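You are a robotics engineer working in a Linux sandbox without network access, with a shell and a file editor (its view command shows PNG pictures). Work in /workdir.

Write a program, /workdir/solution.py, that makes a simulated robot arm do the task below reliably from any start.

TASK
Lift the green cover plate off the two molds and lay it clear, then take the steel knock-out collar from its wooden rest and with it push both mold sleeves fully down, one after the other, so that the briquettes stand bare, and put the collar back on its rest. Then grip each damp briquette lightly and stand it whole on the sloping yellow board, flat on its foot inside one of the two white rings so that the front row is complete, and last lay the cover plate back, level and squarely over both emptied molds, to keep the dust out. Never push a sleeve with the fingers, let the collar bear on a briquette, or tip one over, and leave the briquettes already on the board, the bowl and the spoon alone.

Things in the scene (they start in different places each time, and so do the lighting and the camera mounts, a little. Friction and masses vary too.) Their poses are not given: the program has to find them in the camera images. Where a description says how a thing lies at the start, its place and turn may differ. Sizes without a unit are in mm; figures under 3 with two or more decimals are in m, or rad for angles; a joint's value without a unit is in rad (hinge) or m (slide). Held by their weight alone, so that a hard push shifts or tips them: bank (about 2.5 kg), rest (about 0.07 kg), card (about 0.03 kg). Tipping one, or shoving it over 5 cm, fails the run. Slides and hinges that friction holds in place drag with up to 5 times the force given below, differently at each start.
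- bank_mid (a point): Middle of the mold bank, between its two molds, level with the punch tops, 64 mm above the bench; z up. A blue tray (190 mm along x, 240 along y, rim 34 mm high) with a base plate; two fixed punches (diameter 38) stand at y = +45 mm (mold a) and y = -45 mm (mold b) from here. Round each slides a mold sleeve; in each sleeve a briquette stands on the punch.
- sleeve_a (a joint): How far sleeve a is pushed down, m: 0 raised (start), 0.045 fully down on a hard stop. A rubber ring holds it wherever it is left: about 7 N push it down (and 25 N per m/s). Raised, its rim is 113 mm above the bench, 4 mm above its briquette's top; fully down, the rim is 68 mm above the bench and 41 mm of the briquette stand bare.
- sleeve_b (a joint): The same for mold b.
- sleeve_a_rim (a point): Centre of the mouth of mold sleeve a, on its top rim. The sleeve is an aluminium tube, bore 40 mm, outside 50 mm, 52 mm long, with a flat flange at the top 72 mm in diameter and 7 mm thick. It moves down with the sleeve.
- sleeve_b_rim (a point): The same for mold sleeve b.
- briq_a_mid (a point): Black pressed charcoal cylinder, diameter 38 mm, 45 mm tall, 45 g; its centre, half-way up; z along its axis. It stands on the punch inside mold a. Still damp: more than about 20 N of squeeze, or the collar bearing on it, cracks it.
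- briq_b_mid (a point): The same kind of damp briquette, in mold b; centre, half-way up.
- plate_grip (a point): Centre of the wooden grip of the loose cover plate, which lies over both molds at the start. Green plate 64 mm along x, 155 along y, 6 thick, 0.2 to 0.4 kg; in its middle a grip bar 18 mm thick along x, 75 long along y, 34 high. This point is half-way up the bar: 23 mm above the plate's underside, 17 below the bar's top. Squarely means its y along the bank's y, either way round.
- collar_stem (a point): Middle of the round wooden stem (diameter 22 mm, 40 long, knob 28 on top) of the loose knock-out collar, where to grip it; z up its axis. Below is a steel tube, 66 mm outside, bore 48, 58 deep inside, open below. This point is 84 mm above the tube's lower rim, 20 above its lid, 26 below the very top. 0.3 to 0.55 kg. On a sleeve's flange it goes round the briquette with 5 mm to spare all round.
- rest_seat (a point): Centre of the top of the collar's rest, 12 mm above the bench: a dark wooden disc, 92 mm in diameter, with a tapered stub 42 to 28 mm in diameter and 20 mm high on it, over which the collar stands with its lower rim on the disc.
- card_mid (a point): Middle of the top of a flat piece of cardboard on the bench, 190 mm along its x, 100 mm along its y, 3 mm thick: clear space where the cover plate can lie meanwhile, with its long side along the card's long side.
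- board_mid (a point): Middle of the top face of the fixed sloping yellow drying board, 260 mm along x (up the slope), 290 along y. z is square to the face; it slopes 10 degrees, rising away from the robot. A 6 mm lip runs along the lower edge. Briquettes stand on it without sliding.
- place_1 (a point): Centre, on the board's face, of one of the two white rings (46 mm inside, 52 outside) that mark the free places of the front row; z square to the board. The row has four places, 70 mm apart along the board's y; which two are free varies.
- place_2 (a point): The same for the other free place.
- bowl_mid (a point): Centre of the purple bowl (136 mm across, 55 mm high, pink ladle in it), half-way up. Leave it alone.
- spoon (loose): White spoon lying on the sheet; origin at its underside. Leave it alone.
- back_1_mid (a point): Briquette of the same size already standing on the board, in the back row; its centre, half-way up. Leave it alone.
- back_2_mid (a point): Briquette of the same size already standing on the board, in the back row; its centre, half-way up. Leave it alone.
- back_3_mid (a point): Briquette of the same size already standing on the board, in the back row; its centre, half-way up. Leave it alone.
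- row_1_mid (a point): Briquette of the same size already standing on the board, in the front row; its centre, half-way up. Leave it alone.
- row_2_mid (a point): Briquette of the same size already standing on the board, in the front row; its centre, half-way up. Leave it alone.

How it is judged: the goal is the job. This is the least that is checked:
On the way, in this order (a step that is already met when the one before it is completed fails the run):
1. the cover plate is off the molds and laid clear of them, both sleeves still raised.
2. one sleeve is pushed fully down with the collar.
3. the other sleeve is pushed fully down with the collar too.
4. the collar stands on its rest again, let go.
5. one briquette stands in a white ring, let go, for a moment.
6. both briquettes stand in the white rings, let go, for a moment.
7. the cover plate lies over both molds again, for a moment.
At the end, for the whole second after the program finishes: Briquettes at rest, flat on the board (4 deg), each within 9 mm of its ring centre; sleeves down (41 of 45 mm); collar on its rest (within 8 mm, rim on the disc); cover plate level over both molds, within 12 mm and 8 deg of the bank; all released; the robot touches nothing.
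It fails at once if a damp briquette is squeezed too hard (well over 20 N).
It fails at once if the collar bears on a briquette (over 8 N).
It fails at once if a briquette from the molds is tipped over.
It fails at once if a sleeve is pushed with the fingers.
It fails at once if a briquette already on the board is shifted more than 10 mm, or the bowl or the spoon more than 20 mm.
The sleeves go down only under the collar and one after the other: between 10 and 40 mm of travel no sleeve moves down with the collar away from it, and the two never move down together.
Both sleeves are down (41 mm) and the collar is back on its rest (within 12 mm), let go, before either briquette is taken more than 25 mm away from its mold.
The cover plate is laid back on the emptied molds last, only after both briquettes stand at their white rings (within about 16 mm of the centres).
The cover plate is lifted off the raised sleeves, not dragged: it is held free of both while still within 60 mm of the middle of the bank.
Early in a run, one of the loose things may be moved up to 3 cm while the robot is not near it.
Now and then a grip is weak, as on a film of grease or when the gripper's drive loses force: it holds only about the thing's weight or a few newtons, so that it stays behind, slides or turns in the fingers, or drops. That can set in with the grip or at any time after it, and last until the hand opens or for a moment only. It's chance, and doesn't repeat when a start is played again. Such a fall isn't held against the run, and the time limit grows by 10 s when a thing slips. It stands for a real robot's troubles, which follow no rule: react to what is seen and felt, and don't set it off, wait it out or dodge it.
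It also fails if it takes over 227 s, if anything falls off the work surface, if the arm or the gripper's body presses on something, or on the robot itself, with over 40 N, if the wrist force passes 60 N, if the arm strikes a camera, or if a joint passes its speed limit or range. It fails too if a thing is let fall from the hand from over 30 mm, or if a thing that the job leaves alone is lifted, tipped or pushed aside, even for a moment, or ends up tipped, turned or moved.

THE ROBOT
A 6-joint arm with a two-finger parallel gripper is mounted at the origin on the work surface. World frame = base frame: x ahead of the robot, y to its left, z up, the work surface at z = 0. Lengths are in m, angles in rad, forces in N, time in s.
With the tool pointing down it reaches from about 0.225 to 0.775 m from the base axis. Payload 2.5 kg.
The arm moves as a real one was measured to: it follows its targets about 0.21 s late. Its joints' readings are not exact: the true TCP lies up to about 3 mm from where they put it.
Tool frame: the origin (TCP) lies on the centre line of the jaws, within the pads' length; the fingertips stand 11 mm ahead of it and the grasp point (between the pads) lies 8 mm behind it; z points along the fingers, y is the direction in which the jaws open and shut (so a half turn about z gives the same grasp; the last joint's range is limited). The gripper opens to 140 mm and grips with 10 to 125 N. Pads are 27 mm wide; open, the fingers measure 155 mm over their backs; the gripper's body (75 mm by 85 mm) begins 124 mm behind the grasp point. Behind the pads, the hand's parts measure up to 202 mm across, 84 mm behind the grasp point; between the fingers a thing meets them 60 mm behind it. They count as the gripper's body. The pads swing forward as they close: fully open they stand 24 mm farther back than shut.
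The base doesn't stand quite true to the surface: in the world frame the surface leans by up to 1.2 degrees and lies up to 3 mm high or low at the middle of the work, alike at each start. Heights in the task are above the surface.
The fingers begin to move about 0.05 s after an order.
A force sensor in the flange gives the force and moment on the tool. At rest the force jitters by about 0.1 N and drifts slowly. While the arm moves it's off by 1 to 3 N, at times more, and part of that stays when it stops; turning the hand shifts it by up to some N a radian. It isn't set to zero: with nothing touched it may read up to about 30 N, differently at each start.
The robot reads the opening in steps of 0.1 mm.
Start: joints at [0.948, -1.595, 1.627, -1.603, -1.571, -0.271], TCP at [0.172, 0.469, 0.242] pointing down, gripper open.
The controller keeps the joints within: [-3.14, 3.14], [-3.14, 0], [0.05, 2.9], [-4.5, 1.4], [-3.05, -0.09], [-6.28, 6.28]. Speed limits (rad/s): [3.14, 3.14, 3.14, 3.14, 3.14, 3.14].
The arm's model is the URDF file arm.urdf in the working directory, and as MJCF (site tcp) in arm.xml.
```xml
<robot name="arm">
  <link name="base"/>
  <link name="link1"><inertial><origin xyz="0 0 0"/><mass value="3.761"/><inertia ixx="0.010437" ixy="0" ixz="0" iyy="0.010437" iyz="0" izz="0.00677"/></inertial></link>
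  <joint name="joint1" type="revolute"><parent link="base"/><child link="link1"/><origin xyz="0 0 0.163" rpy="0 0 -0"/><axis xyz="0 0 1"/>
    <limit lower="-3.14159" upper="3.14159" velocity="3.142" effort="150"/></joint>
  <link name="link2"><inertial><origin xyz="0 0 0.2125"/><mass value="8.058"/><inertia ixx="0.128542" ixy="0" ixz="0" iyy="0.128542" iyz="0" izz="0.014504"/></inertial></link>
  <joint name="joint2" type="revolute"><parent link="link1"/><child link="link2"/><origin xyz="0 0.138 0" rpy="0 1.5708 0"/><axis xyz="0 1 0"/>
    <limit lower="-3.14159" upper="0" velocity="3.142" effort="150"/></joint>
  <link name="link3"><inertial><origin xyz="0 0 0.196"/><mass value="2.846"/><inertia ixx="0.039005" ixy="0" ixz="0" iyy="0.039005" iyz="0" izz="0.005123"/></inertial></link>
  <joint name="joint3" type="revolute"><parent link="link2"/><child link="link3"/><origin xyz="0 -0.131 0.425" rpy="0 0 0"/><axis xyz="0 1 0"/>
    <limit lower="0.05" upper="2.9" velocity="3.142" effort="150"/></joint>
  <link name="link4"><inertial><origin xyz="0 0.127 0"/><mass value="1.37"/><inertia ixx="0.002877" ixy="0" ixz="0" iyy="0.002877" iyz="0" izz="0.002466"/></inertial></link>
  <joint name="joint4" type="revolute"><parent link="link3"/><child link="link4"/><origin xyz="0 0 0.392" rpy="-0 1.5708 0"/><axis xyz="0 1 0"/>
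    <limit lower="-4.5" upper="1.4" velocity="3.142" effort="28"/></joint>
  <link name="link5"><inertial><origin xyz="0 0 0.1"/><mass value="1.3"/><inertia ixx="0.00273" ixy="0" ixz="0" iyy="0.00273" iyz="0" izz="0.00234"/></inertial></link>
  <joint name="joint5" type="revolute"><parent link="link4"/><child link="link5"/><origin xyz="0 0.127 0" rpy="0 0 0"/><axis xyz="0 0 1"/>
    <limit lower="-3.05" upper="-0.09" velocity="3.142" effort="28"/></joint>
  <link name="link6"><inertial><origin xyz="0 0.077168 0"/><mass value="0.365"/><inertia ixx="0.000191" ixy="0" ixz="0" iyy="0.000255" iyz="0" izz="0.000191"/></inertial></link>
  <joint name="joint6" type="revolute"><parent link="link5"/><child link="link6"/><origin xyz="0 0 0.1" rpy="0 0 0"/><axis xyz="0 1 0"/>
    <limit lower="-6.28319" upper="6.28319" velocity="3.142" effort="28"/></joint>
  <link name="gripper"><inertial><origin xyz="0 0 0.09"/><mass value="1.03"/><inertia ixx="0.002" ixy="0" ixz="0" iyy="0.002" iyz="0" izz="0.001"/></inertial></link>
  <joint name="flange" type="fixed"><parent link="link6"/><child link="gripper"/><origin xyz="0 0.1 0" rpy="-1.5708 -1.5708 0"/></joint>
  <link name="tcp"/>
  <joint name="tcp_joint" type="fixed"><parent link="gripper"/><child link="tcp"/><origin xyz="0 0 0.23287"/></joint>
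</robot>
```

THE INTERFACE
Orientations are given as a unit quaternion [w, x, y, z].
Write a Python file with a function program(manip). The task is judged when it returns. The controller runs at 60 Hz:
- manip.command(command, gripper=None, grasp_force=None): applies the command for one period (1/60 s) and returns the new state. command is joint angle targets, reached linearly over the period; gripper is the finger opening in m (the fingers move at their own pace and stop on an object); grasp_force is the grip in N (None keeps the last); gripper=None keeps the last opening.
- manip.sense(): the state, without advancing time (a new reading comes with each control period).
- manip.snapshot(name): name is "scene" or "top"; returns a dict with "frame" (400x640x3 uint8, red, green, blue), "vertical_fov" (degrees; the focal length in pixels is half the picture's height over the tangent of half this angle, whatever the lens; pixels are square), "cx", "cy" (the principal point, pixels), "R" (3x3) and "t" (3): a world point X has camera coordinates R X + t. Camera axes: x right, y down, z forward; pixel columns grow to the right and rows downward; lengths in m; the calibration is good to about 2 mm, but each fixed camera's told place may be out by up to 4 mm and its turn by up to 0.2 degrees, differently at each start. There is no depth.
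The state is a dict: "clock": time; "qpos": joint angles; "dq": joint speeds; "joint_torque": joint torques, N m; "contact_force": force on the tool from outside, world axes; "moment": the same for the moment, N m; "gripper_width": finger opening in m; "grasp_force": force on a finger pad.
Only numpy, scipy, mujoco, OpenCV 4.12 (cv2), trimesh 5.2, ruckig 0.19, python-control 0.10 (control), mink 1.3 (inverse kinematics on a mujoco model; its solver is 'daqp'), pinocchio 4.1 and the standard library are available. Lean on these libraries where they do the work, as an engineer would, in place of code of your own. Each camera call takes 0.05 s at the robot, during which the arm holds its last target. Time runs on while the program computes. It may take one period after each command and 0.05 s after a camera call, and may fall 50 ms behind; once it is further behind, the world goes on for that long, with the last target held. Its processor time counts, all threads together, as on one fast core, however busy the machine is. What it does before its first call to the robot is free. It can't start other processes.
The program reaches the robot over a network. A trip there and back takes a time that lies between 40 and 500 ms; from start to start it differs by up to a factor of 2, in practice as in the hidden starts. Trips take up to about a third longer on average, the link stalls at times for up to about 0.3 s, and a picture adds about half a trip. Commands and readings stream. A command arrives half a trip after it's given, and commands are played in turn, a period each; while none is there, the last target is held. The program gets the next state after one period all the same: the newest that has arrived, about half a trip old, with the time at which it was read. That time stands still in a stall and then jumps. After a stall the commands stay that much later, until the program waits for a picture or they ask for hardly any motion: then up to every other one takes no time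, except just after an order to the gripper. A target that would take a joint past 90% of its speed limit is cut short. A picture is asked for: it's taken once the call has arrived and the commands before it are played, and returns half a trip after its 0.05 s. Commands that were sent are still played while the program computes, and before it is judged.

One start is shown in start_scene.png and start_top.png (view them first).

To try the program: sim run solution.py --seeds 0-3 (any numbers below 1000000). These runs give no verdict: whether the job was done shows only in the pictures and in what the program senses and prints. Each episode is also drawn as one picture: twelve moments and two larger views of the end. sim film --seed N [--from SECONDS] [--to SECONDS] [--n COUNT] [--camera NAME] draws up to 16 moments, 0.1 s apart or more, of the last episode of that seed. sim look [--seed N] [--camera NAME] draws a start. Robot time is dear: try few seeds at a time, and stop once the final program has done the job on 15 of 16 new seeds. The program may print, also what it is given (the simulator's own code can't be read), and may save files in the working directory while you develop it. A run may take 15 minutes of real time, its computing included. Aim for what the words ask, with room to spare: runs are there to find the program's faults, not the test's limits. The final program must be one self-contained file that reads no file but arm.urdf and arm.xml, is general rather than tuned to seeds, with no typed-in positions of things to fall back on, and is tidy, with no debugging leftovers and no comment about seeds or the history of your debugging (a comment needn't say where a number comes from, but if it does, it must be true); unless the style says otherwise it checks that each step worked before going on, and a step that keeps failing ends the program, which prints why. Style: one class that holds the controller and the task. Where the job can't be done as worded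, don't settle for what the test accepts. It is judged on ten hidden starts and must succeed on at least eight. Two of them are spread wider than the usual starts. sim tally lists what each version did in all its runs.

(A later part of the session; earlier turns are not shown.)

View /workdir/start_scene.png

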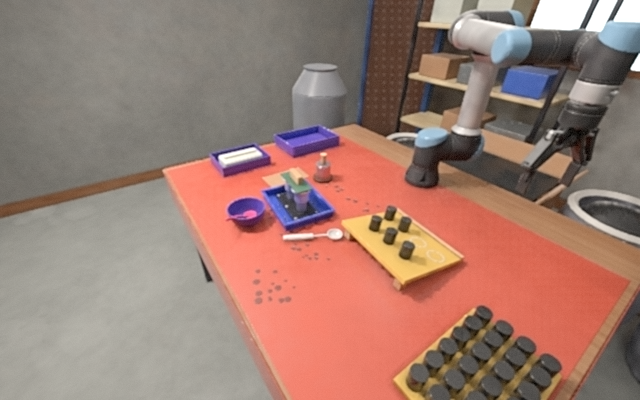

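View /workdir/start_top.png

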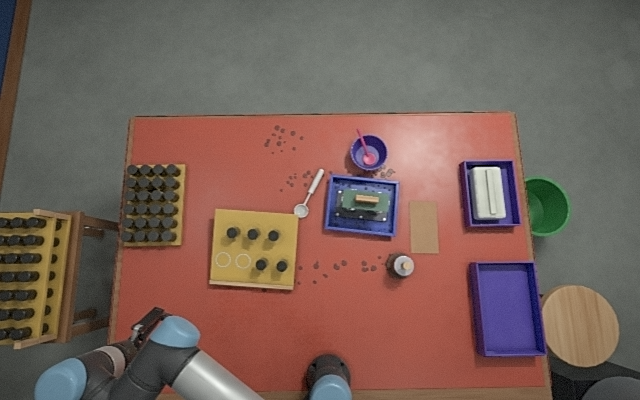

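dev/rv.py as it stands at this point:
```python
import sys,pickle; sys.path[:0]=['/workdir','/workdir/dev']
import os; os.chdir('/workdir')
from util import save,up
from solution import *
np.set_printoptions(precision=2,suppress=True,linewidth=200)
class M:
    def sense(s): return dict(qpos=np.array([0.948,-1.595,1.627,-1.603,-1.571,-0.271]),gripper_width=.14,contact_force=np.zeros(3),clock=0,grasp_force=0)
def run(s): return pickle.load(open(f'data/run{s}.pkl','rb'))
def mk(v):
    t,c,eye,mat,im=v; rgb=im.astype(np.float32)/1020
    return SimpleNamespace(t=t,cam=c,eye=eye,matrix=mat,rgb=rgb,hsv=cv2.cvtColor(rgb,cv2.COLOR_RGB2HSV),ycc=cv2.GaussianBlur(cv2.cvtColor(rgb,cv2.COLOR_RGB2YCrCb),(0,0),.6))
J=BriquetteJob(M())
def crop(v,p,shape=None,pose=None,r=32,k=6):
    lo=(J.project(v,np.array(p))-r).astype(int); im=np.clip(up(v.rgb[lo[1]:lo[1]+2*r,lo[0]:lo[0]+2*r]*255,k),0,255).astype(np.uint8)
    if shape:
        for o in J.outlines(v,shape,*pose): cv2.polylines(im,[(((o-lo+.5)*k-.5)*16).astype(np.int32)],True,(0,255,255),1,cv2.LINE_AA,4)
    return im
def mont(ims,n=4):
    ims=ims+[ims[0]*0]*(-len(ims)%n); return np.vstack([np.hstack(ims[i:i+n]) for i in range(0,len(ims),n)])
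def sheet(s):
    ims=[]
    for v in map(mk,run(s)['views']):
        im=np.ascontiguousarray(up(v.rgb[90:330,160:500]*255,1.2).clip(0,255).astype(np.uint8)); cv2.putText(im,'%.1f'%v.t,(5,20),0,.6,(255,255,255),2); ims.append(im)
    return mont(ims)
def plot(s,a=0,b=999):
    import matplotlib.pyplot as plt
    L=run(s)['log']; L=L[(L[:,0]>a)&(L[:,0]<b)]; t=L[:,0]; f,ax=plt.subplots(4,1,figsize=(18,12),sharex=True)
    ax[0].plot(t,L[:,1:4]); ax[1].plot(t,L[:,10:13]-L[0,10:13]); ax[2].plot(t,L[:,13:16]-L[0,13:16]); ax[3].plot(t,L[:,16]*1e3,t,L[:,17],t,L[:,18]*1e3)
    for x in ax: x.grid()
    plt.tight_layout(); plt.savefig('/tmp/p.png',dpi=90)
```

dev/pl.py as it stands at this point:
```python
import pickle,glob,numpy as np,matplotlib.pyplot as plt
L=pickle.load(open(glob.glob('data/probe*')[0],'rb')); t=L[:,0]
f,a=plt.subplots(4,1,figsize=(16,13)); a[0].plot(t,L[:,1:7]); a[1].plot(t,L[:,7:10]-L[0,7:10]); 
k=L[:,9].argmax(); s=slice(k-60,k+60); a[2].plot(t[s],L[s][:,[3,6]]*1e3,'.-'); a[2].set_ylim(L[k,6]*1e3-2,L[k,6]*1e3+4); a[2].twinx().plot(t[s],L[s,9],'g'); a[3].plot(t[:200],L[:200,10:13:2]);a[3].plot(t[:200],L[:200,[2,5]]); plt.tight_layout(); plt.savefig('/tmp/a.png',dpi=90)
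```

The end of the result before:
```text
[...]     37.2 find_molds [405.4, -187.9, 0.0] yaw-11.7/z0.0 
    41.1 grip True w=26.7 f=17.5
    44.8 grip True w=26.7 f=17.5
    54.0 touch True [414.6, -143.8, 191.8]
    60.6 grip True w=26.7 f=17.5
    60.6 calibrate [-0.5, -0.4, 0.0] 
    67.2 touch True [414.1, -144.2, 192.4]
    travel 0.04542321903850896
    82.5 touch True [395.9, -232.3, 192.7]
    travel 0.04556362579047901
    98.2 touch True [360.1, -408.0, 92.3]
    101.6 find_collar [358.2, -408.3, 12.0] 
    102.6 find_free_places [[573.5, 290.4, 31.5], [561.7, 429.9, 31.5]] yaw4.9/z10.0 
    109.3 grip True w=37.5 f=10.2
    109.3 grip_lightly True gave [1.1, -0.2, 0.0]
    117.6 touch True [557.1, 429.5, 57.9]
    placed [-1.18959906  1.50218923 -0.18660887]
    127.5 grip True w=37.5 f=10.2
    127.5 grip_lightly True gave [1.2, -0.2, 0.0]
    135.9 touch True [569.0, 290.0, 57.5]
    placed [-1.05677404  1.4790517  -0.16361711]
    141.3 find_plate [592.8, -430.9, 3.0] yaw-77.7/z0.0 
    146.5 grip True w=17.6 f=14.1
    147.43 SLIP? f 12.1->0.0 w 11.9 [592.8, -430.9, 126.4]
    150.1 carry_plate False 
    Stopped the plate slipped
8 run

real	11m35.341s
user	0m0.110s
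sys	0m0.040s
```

```bash
cd /workdir; sim film --seed 7 --from 126.4 --to 127.2 --n 4 --camera scene; cd dev; cat > t5.py <<'E'
from rv import *
import matplotlib.pyplot as plt
cases=[(5,42.5,45.5),(9,6,9),(11,145.5,148.5),(10,92.5,98),(10,103,110),(10,117,122),(8,6,12),(11,6,12)]
f,ax=plt.subplots(len(cases),2,figsize=(18,17))
for (s,a,b),x in zip(cases,ax):
    L=run(s)['log']; L=L[(L[:,0]>a)&(L[:,0]<b)]; t=L[:,0]; Z=[]
    for l in L: J.state['qpos']=l[4:10]; Z.append(J.tcp_pose()[0])
    Z=np.array(Z); x[0].plot(t,L[:,10:13]-L[0,10:13]); x[0].set_title(str(s)); x[0].twinx().plot(t,(Z-Z[0])*1e3,':'); x[1].plot(t,L[:,16]*1e3,t,L[:,17]); x[1].grid()
plt.tight_layout(); plt.savefig('/tmp/p.png',dpi=90)
ims=[]
for s,p in [(5,(.59,0,.1)),(9,(.5,-.04,.1)),(11,(.59,-.43,0))]:
    V=list(map(mk,run(s)['views'])); ims+=[crop(V[-2],p,r=40,k=5),crop(V[-1],p,r=40,k=5)]
save('/tmp/a.png',mont(ims,2))
E
python3 t5.py
```

View /tmp/p.png

View /tmp/a.png

```bash
cd /workdir; ls -t pics | head -12
```

```text
picture: /workdir/pics/part_2_7.png
```

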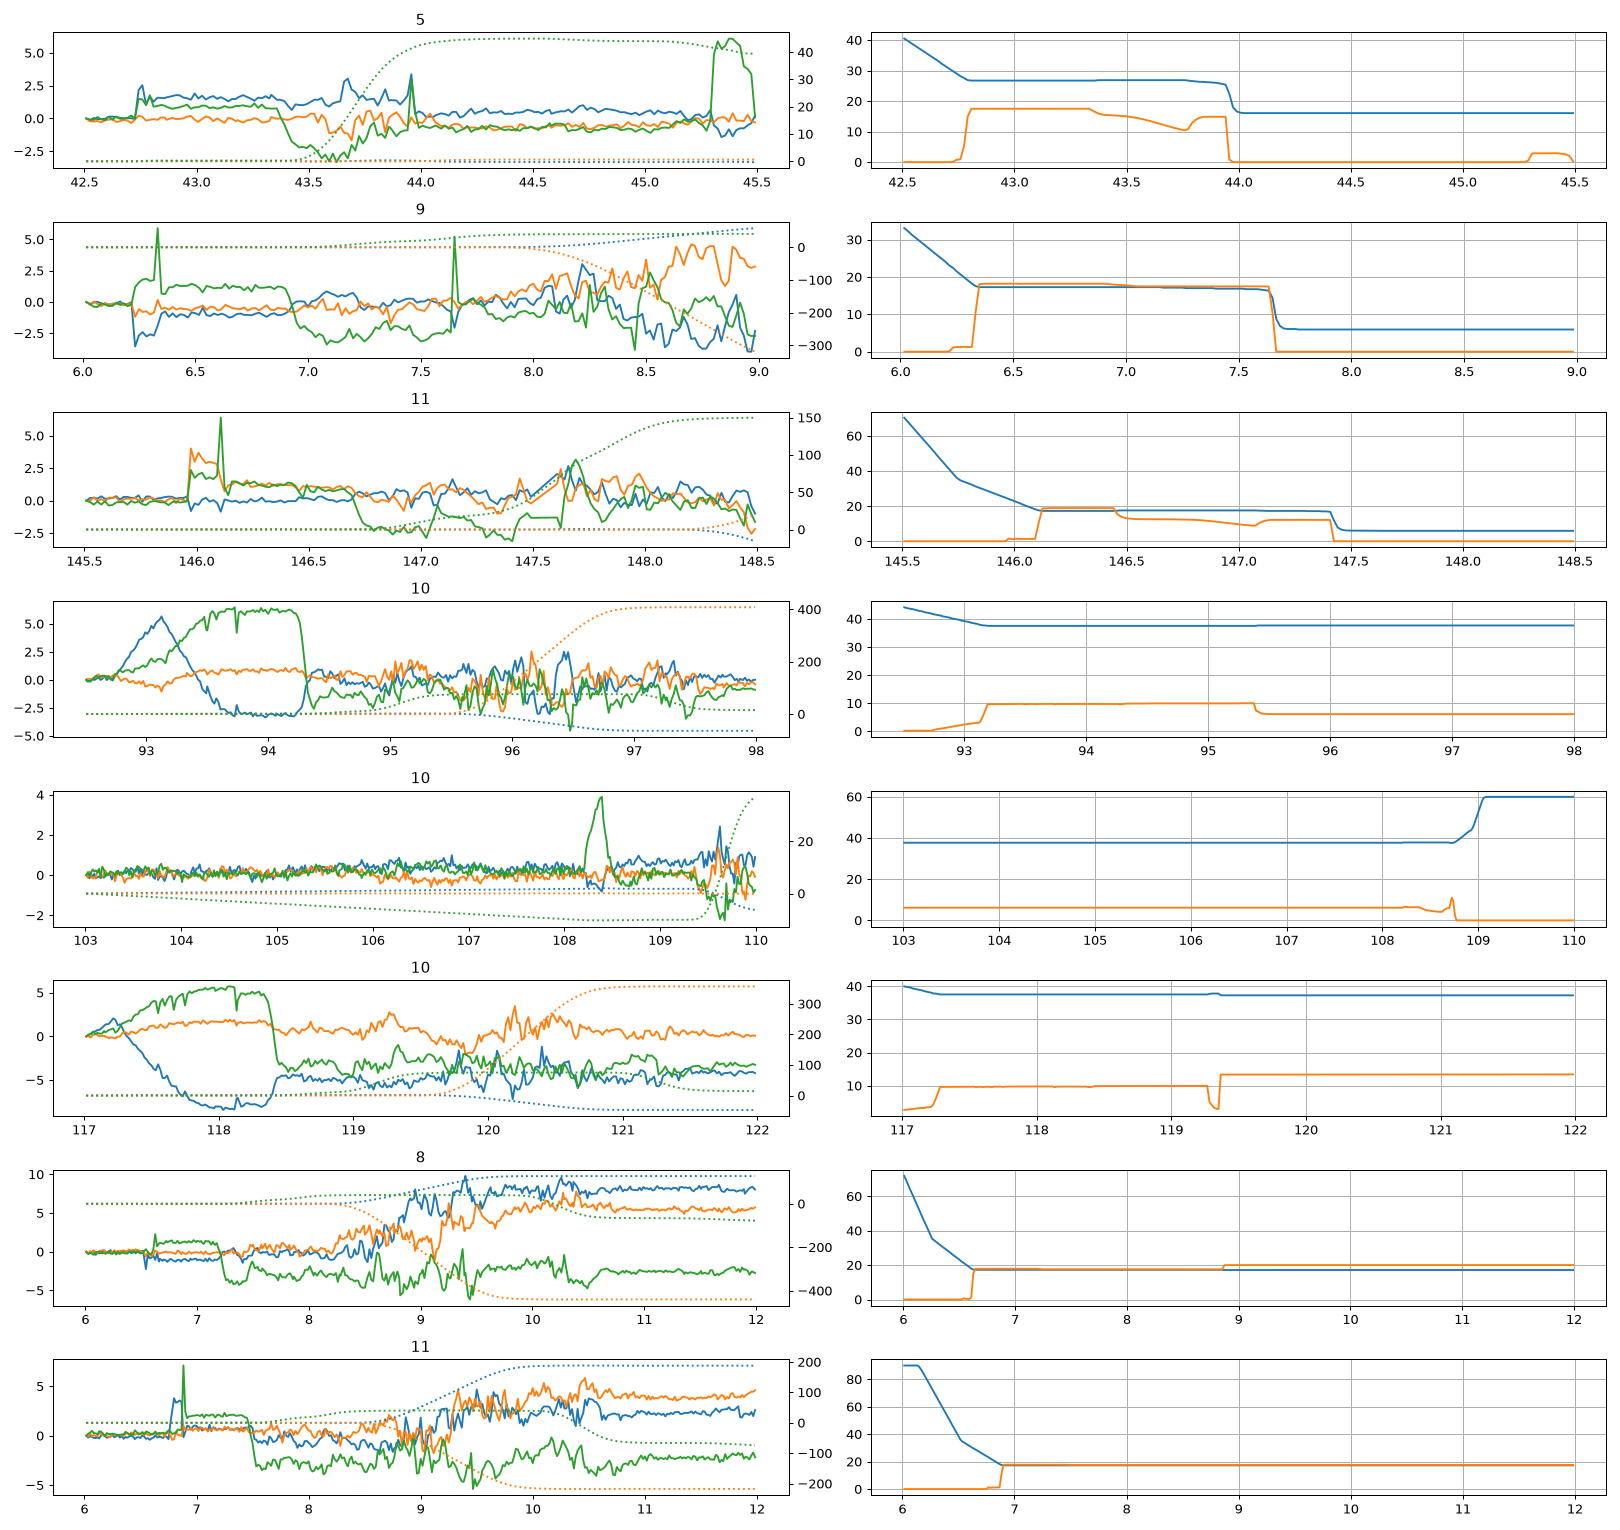

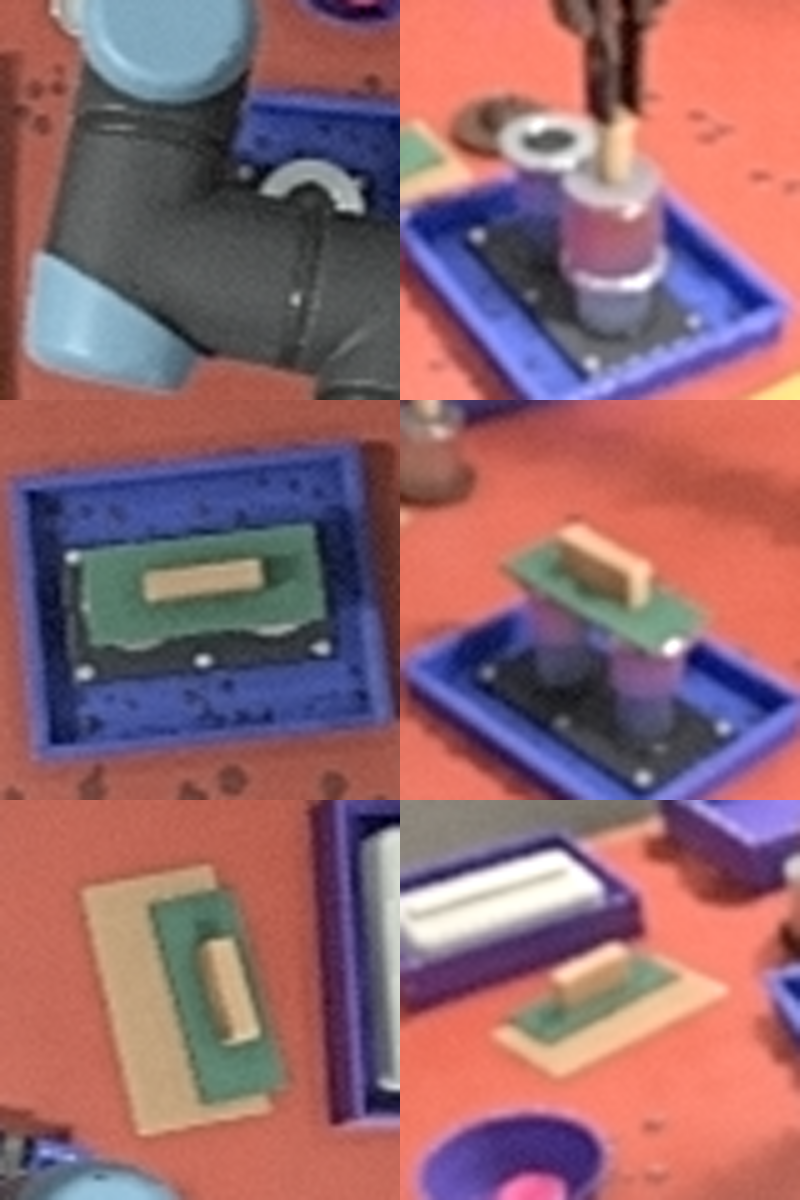

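```text
part_2_7.png
film_31_11.png
film_31_10.png
film_31_9.png
film_31_8.png
film_31_7.png
film_31_6.png
film_31_5.png
film_31_1.png
part_1_1.png
part_0_1.png
film_23_4.png
```

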